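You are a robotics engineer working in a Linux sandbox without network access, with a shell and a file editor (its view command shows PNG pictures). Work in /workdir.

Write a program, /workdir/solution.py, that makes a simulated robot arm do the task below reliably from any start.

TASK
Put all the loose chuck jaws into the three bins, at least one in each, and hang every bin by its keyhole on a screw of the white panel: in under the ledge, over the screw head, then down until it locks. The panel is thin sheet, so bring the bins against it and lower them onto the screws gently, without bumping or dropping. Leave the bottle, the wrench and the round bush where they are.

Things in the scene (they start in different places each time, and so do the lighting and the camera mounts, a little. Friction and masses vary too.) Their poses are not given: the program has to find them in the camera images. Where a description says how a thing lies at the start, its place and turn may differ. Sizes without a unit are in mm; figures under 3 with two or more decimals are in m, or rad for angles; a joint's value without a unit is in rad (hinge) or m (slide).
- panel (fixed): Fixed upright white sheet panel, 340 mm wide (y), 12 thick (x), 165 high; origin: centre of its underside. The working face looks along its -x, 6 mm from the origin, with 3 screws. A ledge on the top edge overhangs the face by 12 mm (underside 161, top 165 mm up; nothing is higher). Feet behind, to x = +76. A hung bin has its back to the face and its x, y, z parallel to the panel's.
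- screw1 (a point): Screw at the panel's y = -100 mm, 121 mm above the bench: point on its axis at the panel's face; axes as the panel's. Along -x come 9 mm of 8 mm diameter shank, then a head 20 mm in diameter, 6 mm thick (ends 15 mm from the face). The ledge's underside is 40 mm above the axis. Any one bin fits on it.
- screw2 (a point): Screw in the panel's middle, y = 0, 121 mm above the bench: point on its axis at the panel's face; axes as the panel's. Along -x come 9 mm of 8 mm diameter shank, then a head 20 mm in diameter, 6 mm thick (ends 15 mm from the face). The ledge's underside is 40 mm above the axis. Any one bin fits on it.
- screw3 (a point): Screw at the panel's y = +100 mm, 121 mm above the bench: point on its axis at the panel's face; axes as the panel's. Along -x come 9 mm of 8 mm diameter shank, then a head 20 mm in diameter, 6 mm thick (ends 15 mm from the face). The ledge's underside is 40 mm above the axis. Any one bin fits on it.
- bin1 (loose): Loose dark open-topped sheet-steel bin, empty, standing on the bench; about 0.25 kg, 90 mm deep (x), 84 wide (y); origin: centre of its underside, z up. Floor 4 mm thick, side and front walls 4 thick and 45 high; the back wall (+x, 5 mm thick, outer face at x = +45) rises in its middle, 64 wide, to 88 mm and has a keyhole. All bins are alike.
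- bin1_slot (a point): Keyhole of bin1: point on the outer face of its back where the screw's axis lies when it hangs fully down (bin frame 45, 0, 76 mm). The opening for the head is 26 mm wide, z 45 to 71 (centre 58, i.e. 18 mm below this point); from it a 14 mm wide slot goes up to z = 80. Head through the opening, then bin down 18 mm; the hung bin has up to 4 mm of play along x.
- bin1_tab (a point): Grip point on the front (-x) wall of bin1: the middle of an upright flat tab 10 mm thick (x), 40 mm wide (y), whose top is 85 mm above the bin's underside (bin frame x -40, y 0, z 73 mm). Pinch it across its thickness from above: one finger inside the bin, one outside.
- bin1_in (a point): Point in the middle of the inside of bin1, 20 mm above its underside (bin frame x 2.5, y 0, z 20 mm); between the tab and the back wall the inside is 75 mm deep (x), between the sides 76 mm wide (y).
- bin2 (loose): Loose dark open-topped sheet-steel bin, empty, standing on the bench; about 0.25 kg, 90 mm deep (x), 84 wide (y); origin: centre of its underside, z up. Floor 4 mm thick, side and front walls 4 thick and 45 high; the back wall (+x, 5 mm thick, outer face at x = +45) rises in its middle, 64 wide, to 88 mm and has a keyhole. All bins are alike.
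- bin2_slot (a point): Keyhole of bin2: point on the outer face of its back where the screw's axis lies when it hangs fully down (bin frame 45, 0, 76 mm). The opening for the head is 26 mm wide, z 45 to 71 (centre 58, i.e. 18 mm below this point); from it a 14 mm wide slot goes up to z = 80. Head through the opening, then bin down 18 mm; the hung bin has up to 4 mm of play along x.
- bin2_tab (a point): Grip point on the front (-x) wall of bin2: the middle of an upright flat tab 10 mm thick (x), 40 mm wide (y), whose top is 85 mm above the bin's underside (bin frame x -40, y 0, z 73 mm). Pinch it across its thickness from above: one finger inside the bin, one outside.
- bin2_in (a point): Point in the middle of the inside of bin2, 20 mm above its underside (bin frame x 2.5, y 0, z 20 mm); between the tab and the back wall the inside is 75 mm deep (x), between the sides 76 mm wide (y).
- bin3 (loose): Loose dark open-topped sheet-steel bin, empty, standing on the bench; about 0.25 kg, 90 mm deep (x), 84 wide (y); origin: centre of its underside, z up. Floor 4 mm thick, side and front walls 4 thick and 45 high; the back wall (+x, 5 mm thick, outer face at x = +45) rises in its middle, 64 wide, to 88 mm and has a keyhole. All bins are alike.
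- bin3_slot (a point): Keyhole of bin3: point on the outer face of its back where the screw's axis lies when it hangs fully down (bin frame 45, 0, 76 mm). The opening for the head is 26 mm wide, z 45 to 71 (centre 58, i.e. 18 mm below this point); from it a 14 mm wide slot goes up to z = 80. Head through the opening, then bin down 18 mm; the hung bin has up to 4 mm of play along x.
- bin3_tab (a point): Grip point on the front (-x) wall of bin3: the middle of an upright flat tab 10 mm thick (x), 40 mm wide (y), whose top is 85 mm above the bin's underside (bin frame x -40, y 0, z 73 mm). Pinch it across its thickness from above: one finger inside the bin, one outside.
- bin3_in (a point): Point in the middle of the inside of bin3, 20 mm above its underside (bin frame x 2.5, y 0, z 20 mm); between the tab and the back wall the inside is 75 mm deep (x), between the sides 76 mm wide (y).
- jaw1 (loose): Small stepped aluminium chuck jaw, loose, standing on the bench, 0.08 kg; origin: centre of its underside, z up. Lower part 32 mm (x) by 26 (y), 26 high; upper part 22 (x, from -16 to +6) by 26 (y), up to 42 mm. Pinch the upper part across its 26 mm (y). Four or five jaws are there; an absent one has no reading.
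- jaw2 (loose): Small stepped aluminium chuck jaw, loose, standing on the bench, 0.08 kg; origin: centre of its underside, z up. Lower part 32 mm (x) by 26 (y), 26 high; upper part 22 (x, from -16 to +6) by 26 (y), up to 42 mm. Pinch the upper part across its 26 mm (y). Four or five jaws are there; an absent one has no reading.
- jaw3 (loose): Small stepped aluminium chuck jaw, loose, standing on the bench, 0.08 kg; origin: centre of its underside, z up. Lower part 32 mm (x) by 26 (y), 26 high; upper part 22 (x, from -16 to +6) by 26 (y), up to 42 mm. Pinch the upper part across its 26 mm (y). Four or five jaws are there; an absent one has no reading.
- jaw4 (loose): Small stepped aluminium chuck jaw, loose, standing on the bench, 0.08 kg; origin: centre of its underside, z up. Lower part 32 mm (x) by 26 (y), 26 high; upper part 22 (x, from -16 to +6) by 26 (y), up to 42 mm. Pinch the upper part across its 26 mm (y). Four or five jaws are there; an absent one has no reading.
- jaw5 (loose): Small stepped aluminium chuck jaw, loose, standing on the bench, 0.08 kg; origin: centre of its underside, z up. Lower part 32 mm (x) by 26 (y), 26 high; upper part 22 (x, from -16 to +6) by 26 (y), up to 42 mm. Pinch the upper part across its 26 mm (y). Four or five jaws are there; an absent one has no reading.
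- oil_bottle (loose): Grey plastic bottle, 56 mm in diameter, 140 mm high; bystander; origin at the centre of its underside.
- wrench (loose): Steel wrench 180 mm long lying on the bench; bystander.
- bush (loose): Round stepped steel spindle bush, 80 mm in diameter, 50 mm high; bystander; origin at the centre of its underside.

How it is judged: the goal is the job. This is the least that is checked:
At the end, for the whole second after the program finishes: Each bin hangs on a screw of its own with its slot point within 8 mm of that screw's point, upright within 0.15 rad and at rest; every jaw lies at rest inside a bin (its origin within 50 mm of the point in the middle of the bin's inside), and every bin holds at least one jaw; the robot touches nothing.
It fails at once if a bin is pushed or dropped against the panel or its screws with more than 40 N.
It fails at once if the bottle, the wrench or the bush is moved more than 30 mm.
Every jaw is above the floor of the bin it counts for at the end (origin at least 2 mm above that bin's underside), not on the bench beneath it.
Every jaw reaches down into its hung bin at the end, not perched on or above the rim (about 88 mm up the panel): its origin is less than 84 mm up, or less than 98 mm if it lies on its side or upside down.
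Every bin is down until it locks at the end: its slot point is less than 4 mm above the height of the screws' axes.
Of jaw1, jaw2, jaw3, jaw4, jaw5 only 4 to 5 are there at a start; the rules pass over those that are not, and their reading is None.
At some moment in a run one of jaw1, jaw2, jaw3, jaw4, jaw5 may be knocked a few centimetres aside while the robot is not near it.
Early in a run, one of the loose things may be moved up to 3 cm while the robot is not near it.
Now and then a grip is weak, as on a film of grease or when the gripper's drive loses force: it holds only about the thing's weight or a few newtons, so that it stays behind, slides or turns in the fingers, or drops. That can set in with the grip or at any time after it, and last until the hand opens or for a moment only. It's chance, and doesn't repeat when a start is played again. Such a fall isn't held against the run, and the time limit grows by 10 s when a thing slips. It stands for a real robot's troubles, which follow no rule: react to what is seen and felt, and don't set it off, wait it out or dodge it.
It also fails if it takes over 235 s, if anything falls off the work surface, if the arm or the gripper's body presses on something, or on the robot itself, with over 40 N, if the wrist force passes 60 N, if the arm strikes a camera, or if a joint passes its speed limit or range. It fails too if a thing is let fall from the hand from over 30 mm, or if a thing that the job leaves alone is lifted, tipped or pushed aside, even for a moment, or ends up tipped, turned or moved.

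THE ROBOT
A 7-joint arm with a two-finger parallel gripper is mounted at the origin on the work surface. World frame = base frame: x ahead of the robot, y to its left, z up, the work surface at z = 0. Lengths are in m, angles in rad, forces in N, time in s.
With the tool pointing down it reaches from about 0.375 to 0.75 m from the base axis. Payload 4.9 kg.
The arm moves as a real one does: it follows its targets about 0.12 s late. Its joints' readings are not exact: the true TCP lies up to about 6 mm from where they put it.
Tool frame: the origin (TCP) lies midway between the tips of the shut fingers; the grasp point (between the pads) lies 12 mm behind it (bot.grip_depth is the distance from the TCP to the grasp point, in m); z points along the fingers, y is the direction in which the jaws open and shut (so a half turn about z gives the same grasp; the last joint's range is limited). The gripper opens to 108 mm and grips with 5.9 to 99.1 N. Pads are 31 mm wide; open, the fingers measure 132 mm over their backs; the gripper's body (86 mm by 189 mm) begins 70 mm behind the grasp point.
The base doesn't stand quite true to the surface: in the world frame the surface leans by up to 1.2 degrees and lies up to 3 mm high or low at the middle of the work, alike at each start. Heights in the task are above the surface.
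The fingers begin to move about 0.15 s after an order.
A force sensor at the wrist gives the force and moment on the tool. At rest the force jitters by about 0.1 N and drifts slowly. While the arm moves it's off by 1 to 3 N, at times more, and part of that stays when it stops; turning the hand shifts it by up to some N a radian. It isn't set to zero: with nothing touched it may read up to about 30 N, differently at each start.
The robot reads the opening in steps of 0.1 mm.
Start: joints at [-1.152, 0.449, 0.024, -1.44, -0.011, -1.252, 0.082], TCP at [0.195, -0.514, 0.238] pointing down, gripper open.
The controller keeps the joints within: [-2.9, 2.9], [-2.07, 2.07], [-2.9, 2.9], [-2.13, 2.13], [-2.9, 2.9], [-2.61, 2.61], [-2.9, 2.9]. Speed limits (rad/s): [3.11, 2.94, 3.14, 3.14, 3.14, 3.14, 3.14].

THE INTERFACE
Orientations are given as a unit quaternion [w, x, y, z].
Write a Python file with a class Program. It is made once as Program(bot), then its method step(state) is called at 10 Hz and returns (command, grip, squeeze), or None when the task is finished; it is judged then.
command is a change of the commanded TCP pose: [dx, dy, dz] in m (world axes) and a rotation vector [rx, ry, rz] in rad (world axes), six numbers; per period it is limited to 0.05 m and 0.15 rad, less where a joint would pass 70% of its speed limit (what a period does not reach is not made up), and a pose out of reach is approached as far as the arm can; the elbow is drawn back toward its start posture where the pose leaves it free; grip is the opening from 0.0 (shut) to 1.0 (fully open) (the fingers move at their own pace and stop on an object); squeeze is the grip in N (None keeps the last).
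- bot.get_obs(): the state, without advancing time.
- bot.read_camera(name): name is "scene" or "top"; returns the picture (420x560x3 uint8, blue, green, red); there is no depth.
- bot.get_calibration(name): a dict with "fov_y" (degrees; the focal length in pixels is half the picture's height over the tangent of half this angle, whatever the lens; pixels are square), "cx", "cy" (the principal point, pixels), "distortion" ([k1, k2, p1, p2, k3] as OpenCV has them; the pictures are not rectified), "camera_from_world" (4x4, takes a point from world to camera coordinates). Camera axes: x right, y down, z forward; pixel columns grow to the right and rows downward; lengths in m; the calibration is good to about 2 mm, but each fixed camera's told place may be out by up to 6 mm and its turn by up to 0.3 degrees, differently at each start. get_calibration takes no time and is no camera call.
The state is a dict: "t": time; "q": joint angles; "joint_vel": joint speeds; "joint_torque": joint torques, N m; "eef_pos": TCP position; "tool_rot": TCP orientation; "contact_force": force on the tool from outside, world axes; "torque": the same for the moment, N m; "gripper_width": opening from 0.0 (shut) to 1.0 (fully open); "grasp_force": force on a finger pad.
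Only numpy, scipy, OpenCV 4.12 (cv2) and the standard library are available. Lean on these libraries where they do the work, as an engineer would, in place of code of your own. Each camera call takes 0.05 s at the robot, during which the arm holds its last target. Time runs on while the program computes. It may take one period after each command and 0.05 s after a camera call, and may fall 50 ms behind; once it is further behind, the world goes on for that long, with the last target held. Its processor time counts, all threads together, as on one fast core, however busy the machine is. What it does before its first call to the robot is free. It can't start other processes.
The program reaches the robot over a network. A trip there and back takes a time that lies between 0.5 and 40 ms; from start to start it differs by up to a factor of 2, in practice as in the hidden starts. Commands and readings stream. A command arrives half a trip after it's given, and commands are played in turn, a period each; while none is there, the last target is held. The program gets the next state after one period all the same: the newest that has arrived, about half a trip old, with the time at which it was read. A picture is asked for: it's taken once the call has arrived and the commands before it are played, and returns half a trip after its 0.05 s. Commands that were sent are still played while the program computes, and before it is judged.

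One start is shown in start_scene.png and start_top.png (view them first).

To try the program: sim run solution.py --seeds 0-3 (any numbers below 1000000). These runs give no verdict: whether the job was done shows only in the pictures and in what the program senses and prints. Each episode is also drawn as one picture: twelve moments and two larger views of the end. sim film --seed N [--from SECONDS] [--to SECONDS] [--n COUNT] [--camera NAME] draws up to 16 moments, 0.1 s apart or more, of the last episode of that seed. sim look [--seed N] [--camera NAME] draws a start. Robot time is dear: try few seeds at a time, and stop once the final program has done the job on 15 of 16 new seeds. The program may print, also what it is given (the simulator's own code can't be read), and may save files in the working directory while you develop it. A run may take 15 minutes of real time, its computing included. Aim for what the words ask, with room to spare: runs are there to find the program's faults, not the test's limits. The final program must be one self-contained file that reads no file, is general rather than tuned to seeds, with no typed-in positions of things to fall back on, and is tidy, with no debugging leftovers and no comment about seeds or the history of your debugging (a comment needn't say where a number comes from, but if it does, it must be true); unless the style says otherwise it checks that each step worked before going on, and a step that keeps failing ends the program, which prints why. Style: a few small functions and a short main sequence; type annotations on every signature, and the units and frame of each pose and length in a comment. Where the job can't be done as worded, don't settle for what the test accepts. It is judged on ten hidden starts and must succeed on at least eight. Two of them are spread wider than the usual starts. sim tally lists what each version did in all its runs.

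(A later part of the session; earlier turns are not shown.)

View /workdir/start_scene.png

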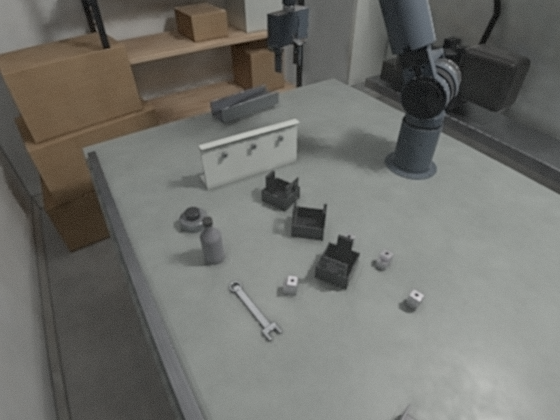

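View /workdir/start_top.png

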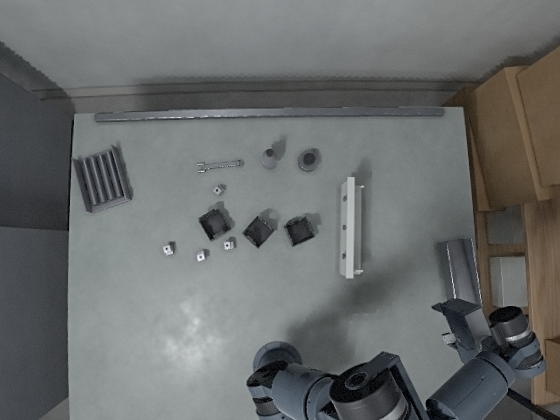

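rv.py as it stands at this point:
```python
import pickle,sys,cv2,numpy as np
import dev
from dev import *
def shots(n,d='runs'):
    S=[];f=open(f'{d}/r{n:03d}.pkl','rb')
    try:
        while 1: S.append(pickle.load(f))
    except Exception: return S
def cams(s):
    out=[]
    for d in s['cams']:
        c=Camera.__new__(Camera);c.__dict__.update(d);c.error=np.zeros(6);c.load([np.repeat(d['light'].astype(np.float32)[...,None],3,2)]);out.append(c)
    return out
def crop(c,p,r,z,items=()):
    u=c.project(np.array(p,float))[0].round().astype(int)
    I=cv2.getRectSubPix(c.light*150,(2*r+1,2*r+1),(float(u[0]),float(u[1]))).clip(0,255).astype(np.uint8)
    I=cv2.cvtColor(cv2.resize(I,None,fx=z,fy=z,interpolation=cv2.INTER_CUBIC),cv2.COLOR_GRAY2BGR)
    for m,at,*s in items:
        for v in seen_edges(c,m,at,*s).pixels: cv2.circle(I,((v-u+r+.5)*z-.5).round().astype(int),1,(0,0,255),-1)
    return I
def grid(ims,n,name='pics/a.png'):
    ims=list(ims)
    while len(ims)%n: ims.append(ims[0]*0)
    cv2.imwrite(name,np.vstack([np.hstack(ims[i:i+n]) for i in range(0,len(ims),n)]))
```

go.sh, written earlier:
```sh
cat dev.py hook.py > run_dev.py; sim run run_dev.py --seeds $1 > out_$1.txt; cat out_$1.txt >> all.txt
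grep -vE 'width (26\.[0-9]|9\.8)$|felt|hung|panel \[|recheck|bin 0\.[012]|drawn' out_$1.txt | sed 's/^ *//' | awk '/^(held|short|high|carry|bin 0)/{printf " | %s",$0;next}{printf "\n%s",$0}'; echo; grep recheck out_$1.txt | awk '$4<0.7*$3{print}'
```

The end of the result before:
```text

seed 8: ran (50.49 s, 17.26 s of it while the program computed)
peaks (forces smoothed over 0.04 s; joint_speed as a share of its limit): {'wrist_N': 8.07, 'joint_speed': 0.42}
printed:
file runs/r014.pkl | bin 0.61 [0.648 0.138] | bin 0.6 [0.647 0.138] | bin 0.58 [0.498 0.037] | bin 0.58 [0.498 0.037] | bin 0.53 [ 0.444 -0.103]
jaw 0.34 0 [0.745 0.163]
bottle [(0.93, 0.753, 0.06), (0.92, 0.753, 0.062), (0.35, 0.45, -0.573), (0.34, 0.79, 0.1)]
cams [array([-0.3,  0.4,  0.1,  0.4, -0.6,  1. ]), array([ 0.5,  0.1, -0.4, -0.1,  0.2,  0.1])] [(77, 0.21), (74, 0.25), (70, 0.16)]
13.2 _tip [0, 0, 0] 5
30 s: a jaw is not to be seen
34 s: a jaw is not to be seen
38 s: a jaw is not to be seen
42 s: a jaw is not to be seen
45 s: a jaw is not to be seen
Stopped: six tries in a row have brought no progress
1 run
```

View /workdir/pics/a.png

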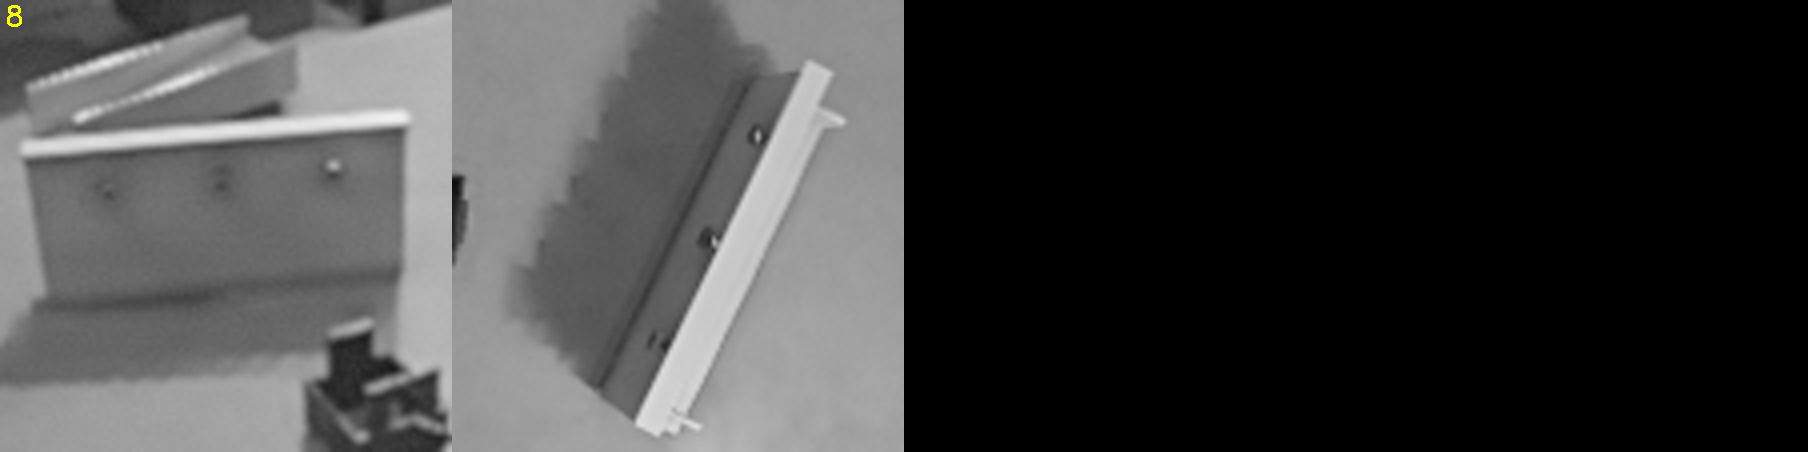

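```bash
cd /workdir; grep 'new' out_8.txt | head -2; python3 - <<'E'
from rv import *
ims=[]
for n in (14,12):
  S=[s for s in shots(n) if s['n']==2];C=cams(S[1]);ims+=[crop(c,[.36,.48,.02],75,3) for c in C]
grid(ims,4)
L=shots(14,'logs');print([h[:3,3].round(3) for s,t,h in L if h[2,3]<.03][-1])
E
```

View /workdir/pics/a.png

```text
       new [[0.52, 0.19], [0.688, 0.277], [0.52, 0.19], [0.25, 0.415], [0.688, 0.282], [0.535, 0.202]]
       new [[0.52, 0.19], [0.688, 0.277], [0.52, 0.19], [0.688, 0.277], [0.688, 0.282], [0.535, 0.202]]
[0.248 0.387 0.029]
```

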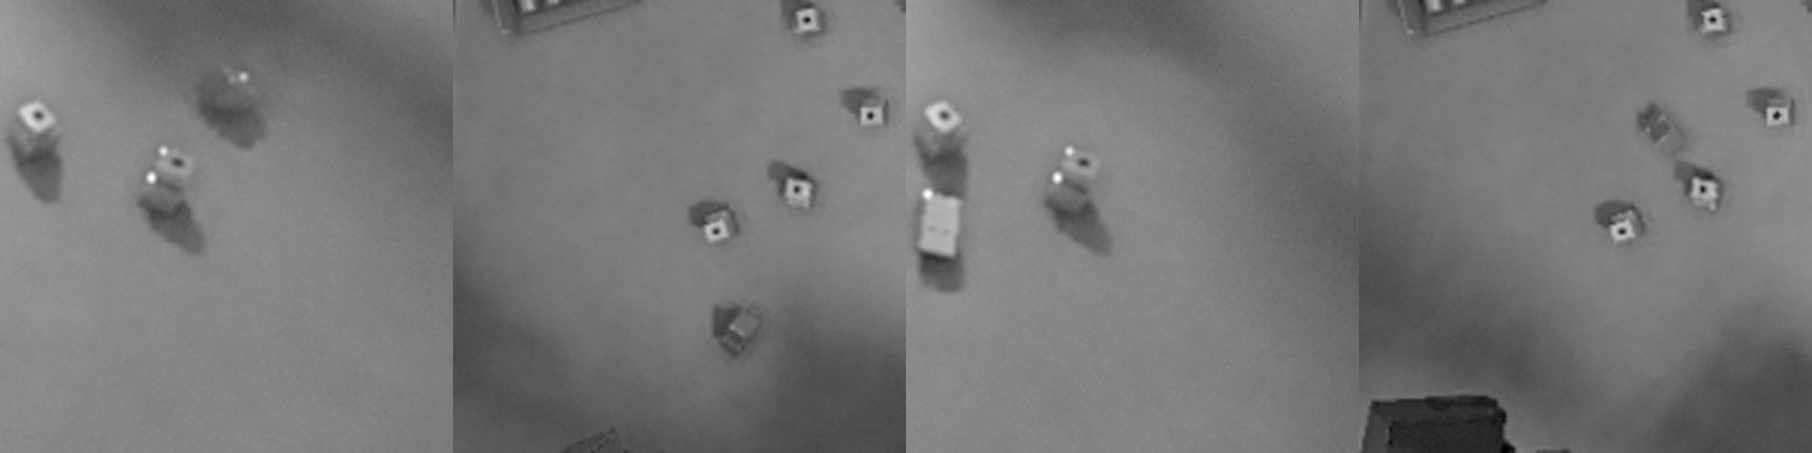

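```bash
cd /workdir; cat dev.py
```

```bash
cd /workdir; cat rv.py t14.py go.sh hook0.py stage.py fin.py ed.py; ls runs | tail -5
```

```text
"""Put the chuck jaws into the bins and hang the bins on the panel's screws.

Lengths are in m, angles in rad, forces in N. A pose is a 4x4 matrix. Unless a comment says
otherwise, poses and points are in the bench frame: the world frame, leaned and lowered so that
the work surface is z = 0. Where two cameras are passed, the first is "scene" and the second "top".

The cameras are first aligned with the arm by looking at its fingers. Then the program repeats:
look at the bench, fit box models to the edges in both pictures, and do the next step. The last
millimetres toward the panel, a screw or the bench are crept with the wrist force watched.
"""
from collections.abc import Generator, Sequence
from copy import copy
from dataclasses import dataclass, field
from functools import cache
from itertools import product
from typing import Any

import cv2
import numpy as np
from numpy.linalg import inv, norm
from numpy.typing import ArrayLike
from scipy.optimize import least_squares, linear_sum_assignment
from scipy.spatial.transform import Rotation

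cv2.setNumThreads(1)
Array = np.ndarray
Obstacle = tuple[Array, Array]  # boxes (own frame, m) and their pose
Steps = Generator[tuple[Array, float, float], None, Any]  # yields one robot command per period
MM = 1e-3
UP = np.array([0, 0, 1.0])


# ---------------------------------------------------------------- geometry

def pose(xyz: ArrayLike = (0, 0, 0), turn: ArrayLike = (0, 0, 0)) -> Array:
    """Pose from a position (m) and a rotation vector (rad)."""
    result = np.eye(4)
    result[:3, :3] = cv2.Rodrigues(np.array(turn, float))[0]
    result[:3, 3] = xyz
    return result


def flat(x: float = 0, y: float = 0, z: float = 0, yaw: float = 0) -> Array:
    """Upright pose at x, y, z (m), turned by yaw (rad)."""
    return pose((x, y, z), (0, 0, yaw))


def lifted(at: Array, height: float) -> Array:
    """A pose raised by a height (m)."""
    return pose((0, 0, height)) @ at


def apply(frame: Array, points: ArrayLike) -> Array:
    """Points (m) given in `frame`, expressed in that frame's parent."""
    return np.asarray(points) @ frame[:3, :3].T + frame[:3, 3]


def yaw_of(frame: Array) -> float:
    """Heading (rad) of a pose's x axis."""
    return float(np.arctan2(frame[1, 0], frame[0, 0]))


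def wrap(angle: float) -> float:
    """The same angle (rad) between -pi and pi."""
    return (angle + np.pi) % (2 * np.pi) - np.pi


def boxes(*rows: Sequence[float]) -> Array:
    """Boxes as [box, low/high corner, xyz] in m, from rows x0, x1, y0, y1, z0, z1 in mm."""
    return np.array(rows, float).reshape(-1, 3, 2).transpose(0, 2, 1) * MM


def cylinder(radius: float, bottom: float, top: float) -> Array:
    """Three boxes that stand for an upright cylinder; sizes in mm."""
    corners = [radius * flat(yaw=a)[:2, 0] for a in (0.3, np.pi / 4, np.pi / 2 - 0.3)]
    return boxes(*[(-x, x, -y, y, bottom, top) for x, y in corners])


def outside(solid: Array, points: Array) -> Array:
    """How far (m) points in a solid's frame lie outside its boxes, as [axis, box, point]."""
    low, high = solid.transpose(1, 2, 0)[..., None]
    xyz = np.ascontiguousarray(points.T)[:, None]
    return np.maximum(low - xyz, xyz - high)


def depth_in(solid: Array, points: Array) -> Array:
    """How deep (m) points in a solid's frame lie in it; outside, minus their distance."""
    out = outside(solid, points)
    return -(norm(np.maximum(out, 0), axis=0) + np.minimum(out.max(0), 0)).min(0)


def blocked(solid: Array, eye: Array, points: Array, reach: float = np.inf) -> Array:
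    """Which rays from `eye` through `points` (solid's frame, m) hit it; reach 1 ends at them."""
    low, high = (solid - eye).transpose(1, 2, 0)[..., None] / ((points - eye).T[:, None] + 1e-12)
    enter, leave = np.minimum(low, high).max(0), np.maximum(low, high).min(0)
    return ((enter < leave) & (enter < reach)).any(0)


def edge_samples(solid: Array, step: float) -> tuple[Array, Array]:
    """Points about `step` (m) apart on all box edges, and the edges' directions."""
    points, along = [], []
    for box, axis, sides in product(solid, range(3), product((0, 1), repeat=2)):
        count = max(1, round((box[1, axis] - box[0, axis]) / step))
        row = np.tile(box[np.insert(sides, axis, 0), range(3)], (count, 1))
        row[:, axis] += (np.arange(count) + 0.5) / count * (box[1, axis] - box[0, axis])
        points.append(row)
        along.append(np.tile(np.eye(3)[axis], (count, 1)))
    return np.vstack(points), np.vstack(along)


@dataclass(eq=False)
class Model:
    """A thing made of boxes, with the edges by which it is seen (own frame, m)."""
    solid: Array
    points: Array
    along: Array
    brighter: Array  # direction to each edge's bright side; zero on a dark outline
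    shiny: Array  # edges whose bright side, being metal, may also look dark

    def part(self, keep: Array) -> "Model":
        """The same thing, seen by some of its edge points only."""
        return Model(self.solid, self.points[keep], self.along[keep], self.brighter[keep],
                     self.shiny[keep])


def dark_model(solid: Array, step: float) -> Model:
    """A thing that is seen by its dark outline."""
    points, along = edge_samples(solid, step)
    u, v = np.roll(along, 1, 1), np.roll(along, 2, 1)
    filled = sum(depth_in(solid, points + 1e-4 * (a * u + b * v)) > 0
                 for a, b in product((-1, 1), repeat=2))
    return Model(solid, points, along, 0 * along, np.zeros(len(points), bool)).part(filled == 1)


def bright_model(solid: Array, step: float, shiny: bool) -> Model:
    """A thing that is seen by its bright upward faces."""
    points, along = edge_samples(solid, step)
    points, along = np.vstack([points, points]), np.vstack([along, -along])
    side = np.cross(along, UP)
    inner, above, outer = (depth_in(solid, points + 1e-4 * (a * side + b * UP)) > 0
                           for a, b in ((1, -1), (1, 1), (-1, -1)))
    model = Model(solid, points, along, side, np.full(len(points), shiny))
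    return model.part(inner & ~above & ~outer)


def with_hole(model: Model, centre: Array, radius: float) -> Model:
    """A model with a dark hole (centre and radius in m, own frame) in an upward face."""
    ring = np.array([flat(yaw=a)[:3, 0] for a in np.arange(12) * np.pi / 6])
    return Model(model.solid, np.vstack([model.points, centre + radius * ring]),
                 np.vstack([model.along, np.cross(ring, UP)]), np.vstack([model.brighter, ring]),
                 np.r_[model.shiny, np.zeros(len(ring), bool)])


# ---------------------------------------------------------------- the cell and its things

# The cell's calibration, measured by touch and with the cameras; it is alike at each start.
BENCH = pose((0, 0, -9.3 * MM), (-0.0149, -0.0125, 0))  # the bench frame in the world frame
# True minus read TCP (m): radial, tangential and up; at the base axis, and per m of radius.
TCP_ERROR = np.array([(3.4, 1.9, 0.6), (0, -6, 3)]) * MM

# The hand frame is the tool frame turned over: origin at the TCP, z up, fingers closing along y.
FLIP = pose(turn=(np.pi, 0, 0))
FULL_OPENING = 108 * MM
BODY = boxes((-30, 30, -95, 95, 82, 210), (-62, -30, -20, 20, 82, 160))
FINGERS = dark_model(boxes((-15, 15, 54, 65, 0.5, 45), (-15, 15, -65, -54, 0.5, 45)),
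                     3 * MM)  # fully open, as they look in a picture
ABOVE_FINGERS = np.vstack([BODY, boxes((-16, 16, -68, 68, 45, 82))])

BIN = dark_model(boxes(
    (-45, 45, -42, 42, 0, 4), (-45, 45, -42, -38, 0, 45), (-45, 45, 38, 42, 0, 45),
    (-45, -41, -42, 42, 0, 45), (40, 45, -42, 42, 0, 45), (-45, -35, -20, 20, 4, 85),
    (40, 45, -32, -13, 45, 88), (40, 45, 13, 32, 45, 88), (40, 45, -13, -7, 71, 88),
    (40, 45, 7, 13, 71, 88), (40, 45, -7, 7, 80, 88)), 5 * MM)
BACK_PLATE = BIN.part((BIN.points[:, 0] > 0) & (BIN.points[:, 2] > 55 * MM))
BIN_BULK = boxes((-45, 45, -42, 42, 0, 46), (-45, -35, -20, 20, 0, 85), (40, 45, -32, 32, 0, 88))
BIN_FRONT, BIN_BACK, BIN_FLOOR = -35 * MM, 40 * MM, 4 * MM  # inner faces, bin frame
SLOT = np.array([45, 0, 76]) * MM  # where the screw's axis lies when locked, bin frame
TAB_GRIP = flat(-40 * MM, 0, 65 * MM, np.pi / 2)  # hand poses in the bin frame
BACK_GRIP = flat(42.5 * MM, 0, 68 * MM, np.pi / 2)

# A jaw in each way it can rest, origin under its middle.
JAW = with_hole(bright_model(boxes((-16, 16, -13, 13, 0, 26), (-16, 6, -13, 13, 26, 42)),
                             3.5 * MM, True), np.array([-5, 0, 42]) * MM, 4 * MM)
JAW_HOLE = JAW.part(~JAW.shiny)
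FALLEN_JAWS = [bright_model(boxes(*rows), 3.5 * MM, True) for rows in (
    [(-16, 6, -13, 13, 0, 16), (-16, 16, -13, 13, 16, 42)],
    [(-21, 5, -13, 13, 0, 32), (5, 21, -13, 13, 0, 22)],
    [(-21, 5, -13, 13, 0, 32), (5, 21, -13, 13, 10, 32)],
    [(-21, 5, -16, 16, 0, 26), (5, 21, -16, 6, 0, 26)],
    [(-21, 5, -16, 16, 0, 26), (5, 21, -6, 16, 0, 26)])]

LEDGE = bright_model(boxes((-18, 6, -170, 170, 161, 165)), 5 * MM, False)
PANEL_BULK = boxes((-21, 76, -170, 170, 0, 165))
SCREWS = (-100 * MM, 0, 100 * MM)  # y in the panel frame
HEAD_REACH = 15 * MM  # from the panel's face to the end of a screw
LOCK_DROP = 18 * MM  # from the keyhole's opening down to locked

CAP = dark_model(cylinder(13, 122, 140), 3 * MM)
BOTTLE = dark_model(np.vstack([cylinder(28, 0, 95), cylinder(21, 95, 108), cylinder(13, 108, 140)]),
                    5 * MM)
BOTTLE_BULK = boxes((-28, 28, -28, 28, 0, 115), (-15, 15, -15, 15, 0, 140))


def on_screw(screw: float, out: float = 0, up: float = 0) -> Array:
    """Pose, in the panel frame, of a bin `out` from the face and `up` from locked (m)."""
    return flat(-51 * MM - out, screw, 45 * MM + up)


# ---------------------------------------------------------------- vision

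class Camera:
    """A fixed camera and its latest picture."""

    def __init__(self, calibration: dict[str, Any]) -> None:
        focal = 210 / np.tan(np.radians(calibration["fov_y"]) / 2)  # px
        self.matrix = np.array([[focal, 0, calibration["cx"]], [0, focal, calibration["cy"]],
                                [0, 0, 1]])
        self.distortion = np.array(calibration["distortion"], float)
        self.told = np.array(calibration["camera_from_world"]) @ BENCH  # camera from bench
        self.view, self.error = self.told, np.zeros(6)  # the same as corrected by `align`

    def load(self, pictures: list[Array]) -> None:
        """Average the pictures; keep the brightness and its slope per pixel."""
        grey = np.mean(pictures, axis=(0, 3), dtype=np.float32)
        self.light = grey / 150
        self.slope = np.dstack([cv2.Scharr(self.light, -1, *d, scale=1 / 32)
                                for d in ((1, 0), (0, 1))])

    def project(self, points: Array, view: Array | None = None) -> Array:
        """Pixels of bench points (m)."""
        if not points.size:
            return np.zeros((0, 2))
        view = self.view if view is None else view
        return cv2.projectPoints(apply(view, points).reshape(-1, 3), np.zeros(3), np.zeros(3),
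                                 self.matrix, self.distortion)[0].reshape(-1, 2)

    def eye(self, frame: Array) -> Array:
        """The camera's position (m) in the given frame."""
        return inv(self.view @ frame)[:3, 3]


def sample(picture: Array, pixels: Array) -> Array:
    """Values of a picture at a 2-D array of pixel positions."""
    return cv2.remap(picture, pixels.astype(np.float32), None, cv2.INTER_LINEAR,
                     borderMode=cv2.BORDER_REPLICATE)


@dataclass
class Edges:
    """Edge points of a model (own frame, m), with their pixels and dark-to-bright normals."""
    camera: Camera
    points: Array
    pixels: Array
    normal: Array
    shiny: Array

    def contrast(self, shifts: Array) -> Array:
        """How well the picture shows each edge, -1 to 1, as [shift (px) of them all, edge]."""
        slope = sample(self.camera.slope, self.pixels + shifts[:, None])
        rise, size = np.sum(slope * self.normal, 2), norm(slope, axis=2)
        return rise * np.abs(rise) / ((size + 1e-6) * (size + 0.04))

    def agreement(self, shifts: Array) -> Array:
        """For each shift (px), how well the picture shows the edges: 1 is best, 0 not at all."""
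        if not len(self.points):
            return np.zeros(len(shifts))
        contrast = self.contrast(shifts)
        metal = contrast @ self.shiny
        return (contrast @ ~self.shiny + np.maximum(metal, -0.8 * metal)) / len(self.points)


def seen_edges(camera: Camera, model: Model, at: Array, screens: Sequence[Obstacle] = ()) -> Edges:
    """The edges that a camera sees of a model at a pose, but for those in line with `screens`."""
    eye, points = camera.eye(at), model.points
    across = np.cross(model.along, points - eye)
    across /= norm(across, axis=1, keepdims=True)
    if model.brighter.any():
        across *= np.sign(np.sum(across * model.brighter, 1))[:, None]
        keep = ~blocked(model.solid, eye, points, 0.999)
        if model is LEDGE:  # seen from the front, its thin side cannot be told from its top
            keep &= (model.brighter[:, 0] < 0.5) | (eye[0] > -0.6 * eye[2])
    else:
        left, right = (blocked(model.solid, eye, points + s * 1e-4 * across) for s in (1, -1))
        across *= np.where(left, -1, 1)[:, None]
        keep = left != right
        keep[keep] = ~blocked(model.solid, eye, (points + 4 * MM * across)[keep])
    for (solid, frame), shift in product(screens, (-4 * MM, 4 * MM)):
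        there = apply(inv(frame) @ at, points + shift * across)
        keep &= ~blocked(solid, camera.eye(frame), there)
    ends = np.vstack([points, points + MM * across, points + MM * model.along])[np.tile(keep, 3)]
    pixels, beside, ahead = np.split(camera.project(apply(at, ends)), 3)
    normal = (ahead - pixels)[:, ::-1] * (1, -1)
    normal *= np.sign(np.sum(normal * (beside - pixels), 1))[:, None]
    normal /= norm(normal, axis=1, keepdims=True) + 1e-12
    return Edges(camera, points[keep], pixels, normal, model.shiny[keep])


def score(cameras: Sequence[Camera], model: Model, at: Array,
          screens: Sequence[Obstacle] = ()) -> float:
    """How well the pictures show a model at a pose: 1 is best, 0 not at all."""
    return float(np.mean([seen_edges(c, model, at, screens).agreement(np.zeros((1, 2)))
                          for c in cameras]))


def search(cameras: Sequence[Camera], model: Model, guesses: Sequence[Array], radius: float,
           step: float, screens: Sequence[Obstacle] = ()) -> tuple[float, Array]:
    """Best score and pose among the guesses, each slid over the bench by up to `radius` (m)."""
    ticks = np.arange(-radius, radius + step / 2, step)
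    slides = np.array(list(product(ticks, ticks, [0])))
    middle = apply(guesses[0], model.points.mean(0))
    shifts = [c.project(middle + slides) - c.project(middle) for c in cameras]
    scores = np.array([np.mean([seen_edges(c, model, guess, screens).agreement(shift)
                                for c, shift in zip(cameras, shifts)], 0) for guess in guesses])
< truncated lines 314-959 >
...           yield from self.wait(0.1)
            if abs(self.width - before) < 0.3 * MM:
                break

    def check_hold(self, width: float, play: float, what: str) -> None:
        """Make sure that the fingers hold something of a width (m), give or take `play` (m)."""
        if abs(self.width - width) > play:
            raise Setback(f"the {what} is not in the fingers (opening {self.width / MM:.1f} mm)")


def tcp_error(hand: Array) -> Array:
    """The shift (a pose, world frame) from the TCP as read to the true TCP, near a hand pose."""
    radius, azimuth, _, _ = polar(hand)
    return pose(apply(flat(yaw=azimuth), TCP_ERROR[0] + radius * TCP_ERROR[1]))


def ramp(seconds: float) -> Array:
    """Progress 0..1 per period of a move that would take `seconds` at its top speed."""
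    rates = np.convolve(np.ones(int(np.ceil(10 * seconds - 1e-3)) or 1), (1, 2, 2, 1))
    return np.cumsum(rates) / rates.sum() if seconds > 1e-3 else np.zeros(0)


# ---------------------------------------------------------------- the job

OVER_ALL = 195 * MM  # TCP height at which the empty hand clears everything
PARKS = [from_polar(0.43, 1.35, OVER_ALL, 0), from_polar(0.5, -1.25, OVER_ALL + 0.02, 0)]
SHOW_FINGERS = [flat(0.45, -0.15, OVER_ALL, 0.5), flat(0.62, -0.03, OVER_ALL, 0.6),
                flat(0.46, 0.28, OVER_ALL, 0.2)]  # hand poses at which the scene camera sees both


def get_ready(arm: Arm) -> Steps:
    """Show the fingers to the scene camera, align both cameras with the arm; returns the scene."""
    cameras, fingers = arm.cameras, []
    for hand in SHOW_FINGERS:
        yield from arm.swing(hand, OVER_ALL)
        yield from arm.arrive(hand)
        arm.photograph(1)
        fingers.append((match(cameras[0], FINGERS, arm.at, 1.5, [(ABOVE_FINGERS, arm.at)], 8),
                        arm.at))
    if sum(len(m.points) > 30 for m, _ in fingers) < 2:
        raise Failure("the scene camera does not show the fingers")
    align(cameras, fingers)
    yield from park(arm, 0)
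    scene = Scene(*align(cameras, fingers, [(LEDGE, find_panel(cameras))], slack=8))
    find_bins(cameras, scene)
    scene.panel = align(cameras, fingers, [(LEDGE, scene.panel)]
                        + [(BIN, b.at) for b in scene.bins], slack=2)[0]
    survey(cameras, scene)
    scene.panel = align(cameras, fingers, [(LEDGE, scene.panel)] + [(BIN, b.at) for b in scene.bins]
                        + [(j.model, j.at) for j in scene.jaws])[0]
    scene.bins = [fit_bin(cameras, b.at[:2, 3], scene.loose(b)) for b in scene.bins]
    print("   cams", [c.error.round(1) for c in cameras], [(len(m.points), round(float(np.median(np.abs(m.misfit(at)))), 2)) for m, at in fingers])  #D
    return scene


def park(arm: Arm, side: int) -> Steps:
    """Take the empty hand out of the cameras' way, to the left (0) or right (1); photograph."""
    yield from arm.swing(PARKS[side] @ flat(yaw=0.4 * polar(arm.target)[3]), OVER_ALL, 0.48)
    yield from arm.wait(0.1)
    arm.photograph()


def check_unmoved(arm: Arm, scene: Scene, model: Model, at: Array, what: str) -> None:
    """Make sure that a thing under the hand is still at its pose, unless a survey confirmed it."""
    if any(norm((at - earlier)[:3, 3]) < 3 * MM for earlier in scene.doubted):
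        return
    arm.photograph(1)
    hand = [(np.vstack([BODY, boxes((-22, 22, -45, 45, -25, 82))]), arm.at)]
    before, now = (score([camera], model, at, hand) for camera in (scene.pictures, arm.cameras[0]))
    print("   recheck", what, round(before, 2), round(now, 2))  #D
    if now < 0.5 * before - 0.04:
        scene.doubted.append(at)
        raise Setback(f"the {what} seems to have moved")


def take(arm: Arm, scene: Scene, model: Model, at: Array, grasp: Grasp, squeeze: float,
         what: str) -> Steps:
    """Come down on a thing that is at a pose, and shut the fingers with `squeeze` (N)."""
    arm.opening, above = grasp.opening, lifted(grasp.hand, 85 * MM)
    height = safe_height(arm.target, above, hand_points(arm.opening), scene.obstacles(), 25 * MM)
    yield from arm.swing(above, height)
    yield from arm.arrive(above)
    check_unmoved(arm, scene, model, at, what)
    yield from arm.arrive(grasp.hand, 0.2)
    yield from arm.fingers(0, squeeze)
    print("   width", round(arm.width / MM, 1))  #D


def carry(arm: Arm, goal: Array, height: float, speed: float, what: str) -> Steps:
    """Swing a load over a hand pose at a height (m), checking that it stays in the fingers."""
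    width = arm.width
    for command in arm.swing(goal, height, speed):
        yield command
        arm.check_hold(width, 5 * MM, what)


def lower_into(arm: Arm, scene: Scene, jaw: Jaw, target: Bin, grasp: Grasp, middle: Array) -> Steps:
    """Carry a held jaw to a bin's floor: the first against the front, the second the back."""
    width, half = arm.width, max(jaw.in_hand(grasp.grip)[0], 31 * MM) / 2 + 1.5 * MM
    x = BIN_BACK - half if target.jaws else BIN_FRONT + half
    entry, slot = (pose(along * target.at[:3, 0] + 52 * MM * UP) @ middle
                   for along in (x - np.sign(x) * 9 * MM, x))
    points = load_points(jaw.model.solid, grasp.grip)
    height = safe_height(grasp.hand, entry, points, scene.obstacles(jaw), 28 * MM)
    yield from carry(arm, entry, height, 0.4, "jaw")
    yield from arm.wait(0.1)
    check_unmoved(arm, scene, BIN, target.at, "bin")
    yield from arm.line(entry, 0.15)
    yield from arm.arrive(slot, 0.05)
    arm.check_hold(width, 5 * MM, "jaw")
    touch = yield from arm.feel(-(52 * MM - BIN_FLOOR - 1.5 * MM) * UP, 0.02, 4)
    arm.check_hold(width, 5 * MM, "jaw")
    if touch is not None and (touch - middle)[2, 3] > 26 * MM:
        target.room = False
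        raise Setback("the jaw does not go down into the bin")


def put_jaw(arm: Arm, scene: Scene, jaw: Jaw, target: Bin, grasp: Grasp, middle: Array) -> Steps:
    """Move a jaw into a bin, or bring it back if the bin cannot take it."""
    yield from take(arm, scene, jaw.model, jaw.at, grasp, 15, "jaw")
    arm.check_hold(32 * MM, 14 * MM, "jaw")
    try:
        yield from lower_into(arm, scene, jaw, target, grasp, middle)
    except Setback:
        yield from arm.wait(0.3)
        scene.jaw_dropped = arm.width < 15 * MM
        if not scene.jaw_dropped:
            yield from arm.swing(grasp.hand, OVER_ALL + 30 * MM)
            yield from arm.arrive(lifted(grasp.hand, 25 * MM))
        raise
    yield from arm.fingers(arm.width + 6 * MM)
    target.room = not target.jaws and jaw.in_hand(grasp.grip)[0] < SLOT_LENGTH
    target.jaws += 1
    scene.jaws.remove(jaw)


def take_bin(arm: Arm, scene: Scene, target: Bin, grasp: Grasp) -> Steps:
    """Pinch a bin. The thickness in the fingers tells its tab from its back wall."""
    yield from take(arm, scene, BIN, target.at, grasp, 60, "bin")
    arm.check_hold(7.5 * MM, 4 * MM, "bin")
    if (arm.width > 7.5 * MM) != (grasp.grip[0, 3] < 0):
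        target.at, target.room = target.at @ flat(yaw=np.pi), not target.jaws
        raise Setback("the bin stands the other way round")


def move_bin(arm: Arm, scene: Scene, target: Bin, grasp: Grasp, goal: Array) -> Steps:
    """Pinch a bin that stands on the bench and bring it to the pose `goal`."""
    yield from take_bin(arm, scene, target, grasp)
    height = safe_height(grasp.hand, goal @ grasp.grip, load_points(BIN_BULK, grasp.grip),
                         scene.obstacles(target), 20 * MM)
    print("   carry height", round(height, 3), round(grasp.opening, 3), polar(grasp.hand).round(2))  #D
    yield from carry(arm, goal @ grasp.grip, height, 0.25, "bin")
    yield from arm.line(goal @ grasp.grip, 0.12)


def shift_bin(arm: Arm, scene: Scene, target: Bin, grasp: Grasp, goal: Array) -> Steps:
    """Stand a bin somewhere else on the bench, at the pose `goal`."""
    yield from move_bin(arm, scene, target, grasp, lifted(goal, 22 * MM))
    yield from arm.wait(0.4)
    if (yield from arm.feel(-26 * MM * UP, 0.009)) is None:
        raise Setback("the bin does not come to rest on the bench")
    scene.let_go_at = [goal[:2, 3]]
    yield from arm.fingers(30 * MM)


def measure_grip(arm: Arm, grip: Array) -> Array:
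    """The hand's true pose on the bin that it holds (bin frame), from the scene camera."""
    arm.photograph(1)
    side, hand = arm.cameras[:1], arm.at
    screens = [(np.vstack([BODY, boxes((-16, 16, -18, 18, 0, 82))]), hand)]
    slides = [flat(0, y * MM, z * MM) for y, z in product(range(-9, 10, 3), (0, -6, -10, -14, -18))]
    slide = max(slides, key=lambda s: score(side, BIN, hand @ inv(grip) @ s, screens)
                - 5 * norm(s[:3, 3]))
    # Unless the bin has slid down, its height is better known from the grasp than from a picture.
    play = (0, 10 * MM, 10 * MM if slide[2, 3] < 0 else 0, 0, 0, 0)
    at = refine(side, BIN, hand @ inv(grip) @ slide, play, screens, (1.5, 1))
    d = grip @ inv(hand) @ at  #D
    print("   held", round(score(side, BIN, at, screens), 2), (d[:3, 3] / MM).round(1), len(match(side[0], BIN, at, 1, screens).points))  #D
    if score(side, BIN, at, screens) < 0.15:
        raise Setback("the bin does not sit straight in the fingers")
    return inv(at) @ hand


def enter_keyhole(arm: Arm, lined_up: Array, grip: Array) -> Steps:
    """Feel the keyhole over the screw's head, from the bin's pose `lined_up`; returns the grip."""
    inward = lined_up[:3, 0]
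    for y, z in np.array([(0, 0), (0, 0), (3, 0), (-3, 0), (0, 3), (0, -3)]) * MM:
        yield from arm.wait(0.2)
        held = measure_grip(arm, grip)
        yield from arm.arrive(lined_up @ flat(6 * MM, y, z) @ held, 0.04)
        touch = yield from arm.feel(STANDOFF * inward, 0.007)
        arm.check_hold(10 * MM, 2 * MM, "bin")
        if touch is None:
            raise Setback("the bin does not meet the panel")
        short = STANDOFF - (touch @ inv(held) - lined_up)[:3, 3] @ inward
        print("   short", round(short / MM, 1))  #D
        if short < HEAD_REACH / 2:
            yield from arm.line(pose(-2 * MM * inward) @ arm.target)
            return held
        yield from arm.arrive(lined_up @ held, 0.04)
    raise Setback("the keyhole keeps missing the screw")


def hang_bin(arm: Arm, scene: Scene, target: Bin, grasp: Grasp, screw: float, out: float) -> Steps:
    """Bring a bin down `out` (m) before a screw, over its head, and lower it until it locks."""
    lined_up = scene.panel @ on_screw(screw, STANDOFF, LOCK_DROP)
    if target.screw is None:
        yield from move_bin(arm, scene, target, grasp, lined_up @ flat(STANDOFF - out))
        yield from arm.arrive(lined_up @ grasp.grip, 0.1)
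        arm.check_hold(10 * MM, 2 * MM, "bin")
        grip = yield from enter_keyhole(arm, lined_up, grasp.grip)
    else:
        yield from take_bin(arm, scene, target, grasp)
        grip = grasp.grip
    for sidestep in (3 * MM, -6 * MM, 0):
        yield from arm.wait(0.3)
        touch = yield from arm.feel(-(LOCK_DROP + 6 * MM) * UP, 0.007)
        if touch is None:
            raise Setback("the bin does not come to rest on the screw")
        high = (touch @ inv(grip) - lined_up)[2, 3] + LOCK_DROP
        print("   high", round(high / MM, 1))  #D
        if high < 4.5 * MM:
            yield from arm.fingers(28 * MM)
            return
        yield from arm.line(pose(sidestep * lined_up[:3, 1] + 2 * MM * UP) @ arm.target, 0.005)
    raise Setback("the bin does not go down until it locks")


def next_step(arm: Arm, scene: Scene) -> Steps | None:
    """The next thing to do: fill while there are jaws on the bench, then hang; None when done."""
    targets = [b for b in scene.bins if not b.locked]
    if scene.jaws:
        empty = [b for b in targets if not b.jaws]
        half_full = [b for b in targets if b.jaws and b.room]
        jaws = [j for j in scene.jaws if j.model is JAW] or scene.jaws
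        spare = len(scene.jaws) > len(empty)
        targets = half_full if half_full and spare else empty or [b for b in targets if b.jaws < 2]
        plans = [(plan, jaw, b) for jaw in jaws for b in targets
                 if (plan := plan_fill(scene, jaw, b))]
        if plans:
            plan, jaw, target = min(plans, key=lambda p: p[0][0])
            return put_jaw(arm, scene, jaw, target, *plan[1:])
        if not any(jaw_grasps(scene, jaw) for jaw in jaws):
            targets = sorted(scene.bins, key=lambda b: norm((b.at - jaws[0].at)[:2, 3]))
    elif scene.jaws_known() < scene.jaw_count or not all(b.jaws for b in scene.bins):
        raise Setback("not every jaw is accounted for")
    elif not targets:
        return None
    elif plans := [(plan, b) for b in targets if (plan := plan_hang(scene, b))]:
        plan, target = min(plans, key=lambda p: p[0][0])
        return hang_bin(arm, scene, target, *plan[1:])
    for target in targets:
        if target.screw is None and (plan := plan_shift(scene, arm.cameras[1], target)):
            return shift_bin(arm, scene, target, *plan)
    raise Setback("there is no room to go on")


def let_go(arm: Arm) -> Steps:
    """After a setback, lower whatever is in the fingers until it rests, and open them."""
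    yield from arm.wait(0.3)
    if arm.opening == 0 and arm.width > 3 * MM:
        yield from arm.feel(-(arm.target[2, 3] - 5 * MM) * UP, 0.009)
    yield from arm.fingers(max(arm.opening, arm.width + 12 * MM))


def job(arm: Arm) -> Steps:
    """Look, do one step, and look again, until the job is seen to be done."""
    scene = yield from get_ready(arm)
    stalls, best = 0, 0
    while stalls < 6:
        try:
            survey(arm.cameras, scene)
            step = next_step(arm, scene)
            if step is None:
                return
            print(round(arm.bot.get_obs()["t"], 1), step.__name__, [b.jaws for b in scene.bins], scene.jaw_count)  #D
            yield from step
        except Setback as setback:
            print(f"{arm.state['t']:.0f} s: {setback}")
            scene.let_go_at = [arm.at[:2, 3] + 40 * MM * scene.panel[:2, 0]]
            yield from let_go(arm)
        progress = sum(b.jaws + b.locked for b in scene.bins)
        stalls, best = 0 if progress > best else stalls + 1, max(best, progress)
        yield from park(arm, int(not scene.jaws and polar(arm.target)[1] < 0))
    raise Failure("six tries in a row have brought no progress")


class Program:
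    """Runs the job, one robot command per call of `step`."""

    def __init__(self, bot: Any) -> None:
        self.arm = Arm(bot)
        self.steps = job(self.arm)

    def step(self, state: dict[str, Any]) -> tuple[Array, float, float] | None:
        """The command for this period, or None when the job is done or given up."""
        self.arm.state = state
        try:
            return next(self.steps)
        except StopIteration:
            print("Done: every bin hangs on its screw with its jaws.")
        except (Failure, Setback) as reason:
            print(f"Stopped: {reason}")
        return None
```

```text
import pickle,sys,cv2,numpy as np
import dev
from dev import *
def shots(n,d='runs'):
    S=[];f=open(f'{d}/r{n:03d}.pkl','rb')
    try:
        while 1: S.append(pickle.load(f))
    except Exception: return S
def cams(s):
    out=[]
    for d in s['cams']:
        c=Camera.__new__(Camera);c.__dict__.update(d);c.error=np.zeros(6);c.load([np.repeat(d['light'].astype(np.float32)[...,None],3,2)]);out.append(c)
    return out
def crop(c,p,r,z,items=()):
    u=c.project(np.array(p,float))[0].round().astype(int)
    I=cv2.getRectSubPix(c.light*150,(2*r+1,2*r+1),(float(u[0]),float(u[1]))).clip(0,255).astype(np.uint8)
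    I=cv2.cvtColor(cv2.resize(I,None,fx=z,fy=z,interpolation=cv2.INTER_CUBIC),cv2.COLOR_GRAY2BGR)
    for m,at,*s in items:
        for v in seen_edges(c,m,at,*s).pixels: cv2.circle(I,((v-u+r+.5)*z-.5).round().astype(int),1,(0,0,255),-1)
    return I
def grid(ims,n,name='pics/a.png'):
    ims=list(ims)
    while len(ims)%n: ims.append(ims[0]*0)
    cv2.imwrite(name,np.vstack([np.hstack(ims[i:i+n]) for i in range(0,len(ims),n)]))
from rv import *
import io,contextlib,time,re
from multiprocessing import Pool
def f(i):
  with contextlib.redirect_stdout(io.StringIO()) as o:
    if i<20:
        d=pickle.load(open(f'data/g{i:02d}.pkl','rb'))
        C=[Camera(d['cal'][c]) for c in('scene','top')]
        for c,n in zip(C,('scene','top')): c.load(d['im'][n][:2])
        sc=Scene(*align(C,[],[(LEDGE,find_panel(C))],slack=8));find_bins(C,sc)
        sc.panel=align(C,[],[(LEDGE,sc.panel)]+[(BIN,b.at) for b in sc.bins],slack=2)[0];survey(C,sc)
        sc.panel=align(C,[],[(LEDGE,sc.panel)]+[(BIN,b.at) for b in sc.bins]+[(j.model,j.at) for j in sc.jaws])[0]
    else:
        S=[s for s in shots(i-16) if s['n']==2];C=cams(S[0])
        for c,v in zip(C,cams(S[1])):c.view=v.view
        sc=Scene(refine(C,LEDGE,find_panel(C)));survey(C,sc)
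    print('@@');sc.bins = [fit_bin(C, b.at[:2, 3], sc.obstacles(b)[1:4]) for b in sc.bins];t=time.process_time();survey(C,sc);t=time.process_time()-t
  print(i,round(t,2),re.sub(r'\s+',' ',o.getvalue().split('@@')[1]),[round(jaw_evidence(C,sc,j),2) for j in sc.jaws],sc.bottle[:2,3].round(2))
Pool(4).map(f,range(28))
S=[s for s in shots(10) if s['n']==2];S2=[s for s in shots(11) if s['n']==2]
for S in(S,S2):
    C=cams(S[0])
    for c,v in zip(C,cams(S[1])):c.view=v.view
    sc=Scene(refine(C,LEDGE,find_panel(C)));survey(C,sc)
    for s in S[1:3]:
        t=time.process_time()
        try: survey(cams(s),sc)
        except Setback as e: print(e)
        print(time.process_time()-t,[([JAW,*FALLEN_JAWS].index(j.model),j.at[:2,3].round(3)) for j in sc.jaws])
cat dev.py hook.py > run_dev.py; sim run run_dev.py --seeds $1 > out_$1.txt; cat out_$1.txt >> all.txt
grep -vE 'width (26\.[0-9]|9\.8)$|felt|way |new \[|hung|panel \[|recheck|bin 0\.[012]|drawn' out_$1.txt | sed 's/^ *//' | awk '/^(held|short|high|carry|bin 0)/{printf " | %s",$0;next}{printf "\n%s",$0}'; echo; grep recheck out_$1.txt | awk '$4<0.7*$3{print}'

import pickle as _p, os as _os
_shots=[]; _log=[]
_ph=Arm.photograph
def _photo(self,cameras=2):
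    _ph(self,cameras)
    _shots.append(dict(t=self.state['t'],at=self.at,n=cameras,w=self.width,cams=[dict(light=(c.light*150).astype(np.float16),view=c.view,told=c.told,matrix=c.matrix,distortion=c.distortion) for c in self.cameras[:cameras]]))
    if not hasattr(self,'_f'): self._f=f"runs/r{len(_os.listdir('runs')):03d}.pkl"; print('file',self._f); self._h=open(self._f,'wb',buffering=0); self._l=open('logs/'+self._f[5:],'wb',buffering=0)
    _p.dump(_shots[-1],self._h)
Arm.photograph=_photo
_st=Program.step
def _step(self,state):
    if hasattr(self.arm,'_l'): _p.dump((state,self.arm.target,self.arm.at),self.arm._l)
    return _st(self,state)
Program.step=_step

_n={'tip':0,'in':0}
_ns=next_step
def _tip(arm,scene,jaw,k):
    g=min(jaw_grasps(scene,jaw),key=lambda c:c[0]+abs(polar(c[1].hand)[3]))[1]
    yield from take(arm,scene,jaw.model,jaw.at,g,15,'jaw')
    sp=max((from_polar(r,a,0,np.pi/2) for r in(.46,.52,.58,.64) for a in(.85,.95,1.0)),key=lambda p:min(gap(apply(p,[[0,0,0],[.08,0,0],[-.04,0,0]]),scene.obstacles(jaw)),.2))
    yield from arm.swing(lifted(sp,.16),.16); yield from arm.wait(.3)
    if arm.width<.02: raise Setback('slip in staging')
    T=sp@pose((0,0,0),(0,.95,0))
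    yield from arm.arrive(lifted(T,.06)); yield from arm.arrive(lifted(T,.034))
    yield from arm.feel(-.025*UP,.009); yield from arm.line(lifted(arm.target,.004)); yield from arm.fingers(.06)
    yield from arm.line(lifted(T,.12)); yield from arm.arrive(lifted(sp,.16))
def next_step(arm,scene):
    if _n['tip']<4 and sum(j.model is not JAW for j in scene.jaws)<2 and not any(b.jaws for b in scene.bins):
        _n['tip']+=1; return _tip(arm,scene,[j for j in scene.jaws if j.model is JAW][0],_n['tip']-1)
    return _ns(arm,scene)
from rv import *
import re
ims=[]
for f in sys.argv[1:]:
    for seed,n in re.findall(r'seed (\d+): .*?file runs/r(\d+)',open(f).read(),re.S):
        S=shots(int(n));C=cams([s for s in S if s['n']==2][-1]);P=find_panel(cams(S[3]))
        I=np.hstack([crop(c,apply(P,[-.04,0,.09]),56,4) for c in C]);cv2.putText(I,seed,(5,25),0,.9,(0,255,255),2);ims.append(I)
grid(ims,2)
s=open('dev.py').read()
def rep(a,b):
    global s
    assert a in s,a
    s=s.replace(a,b)
def between(a,b,new):
    global s
    i=s.index(a);j=s.index(b,i);s=s[:i]+new+s[j:]
def save(): open('dev.py','w').write(s)
r010.pkl
r011.pkl
r012.pkl
r013.pkl
r014.pkl
```

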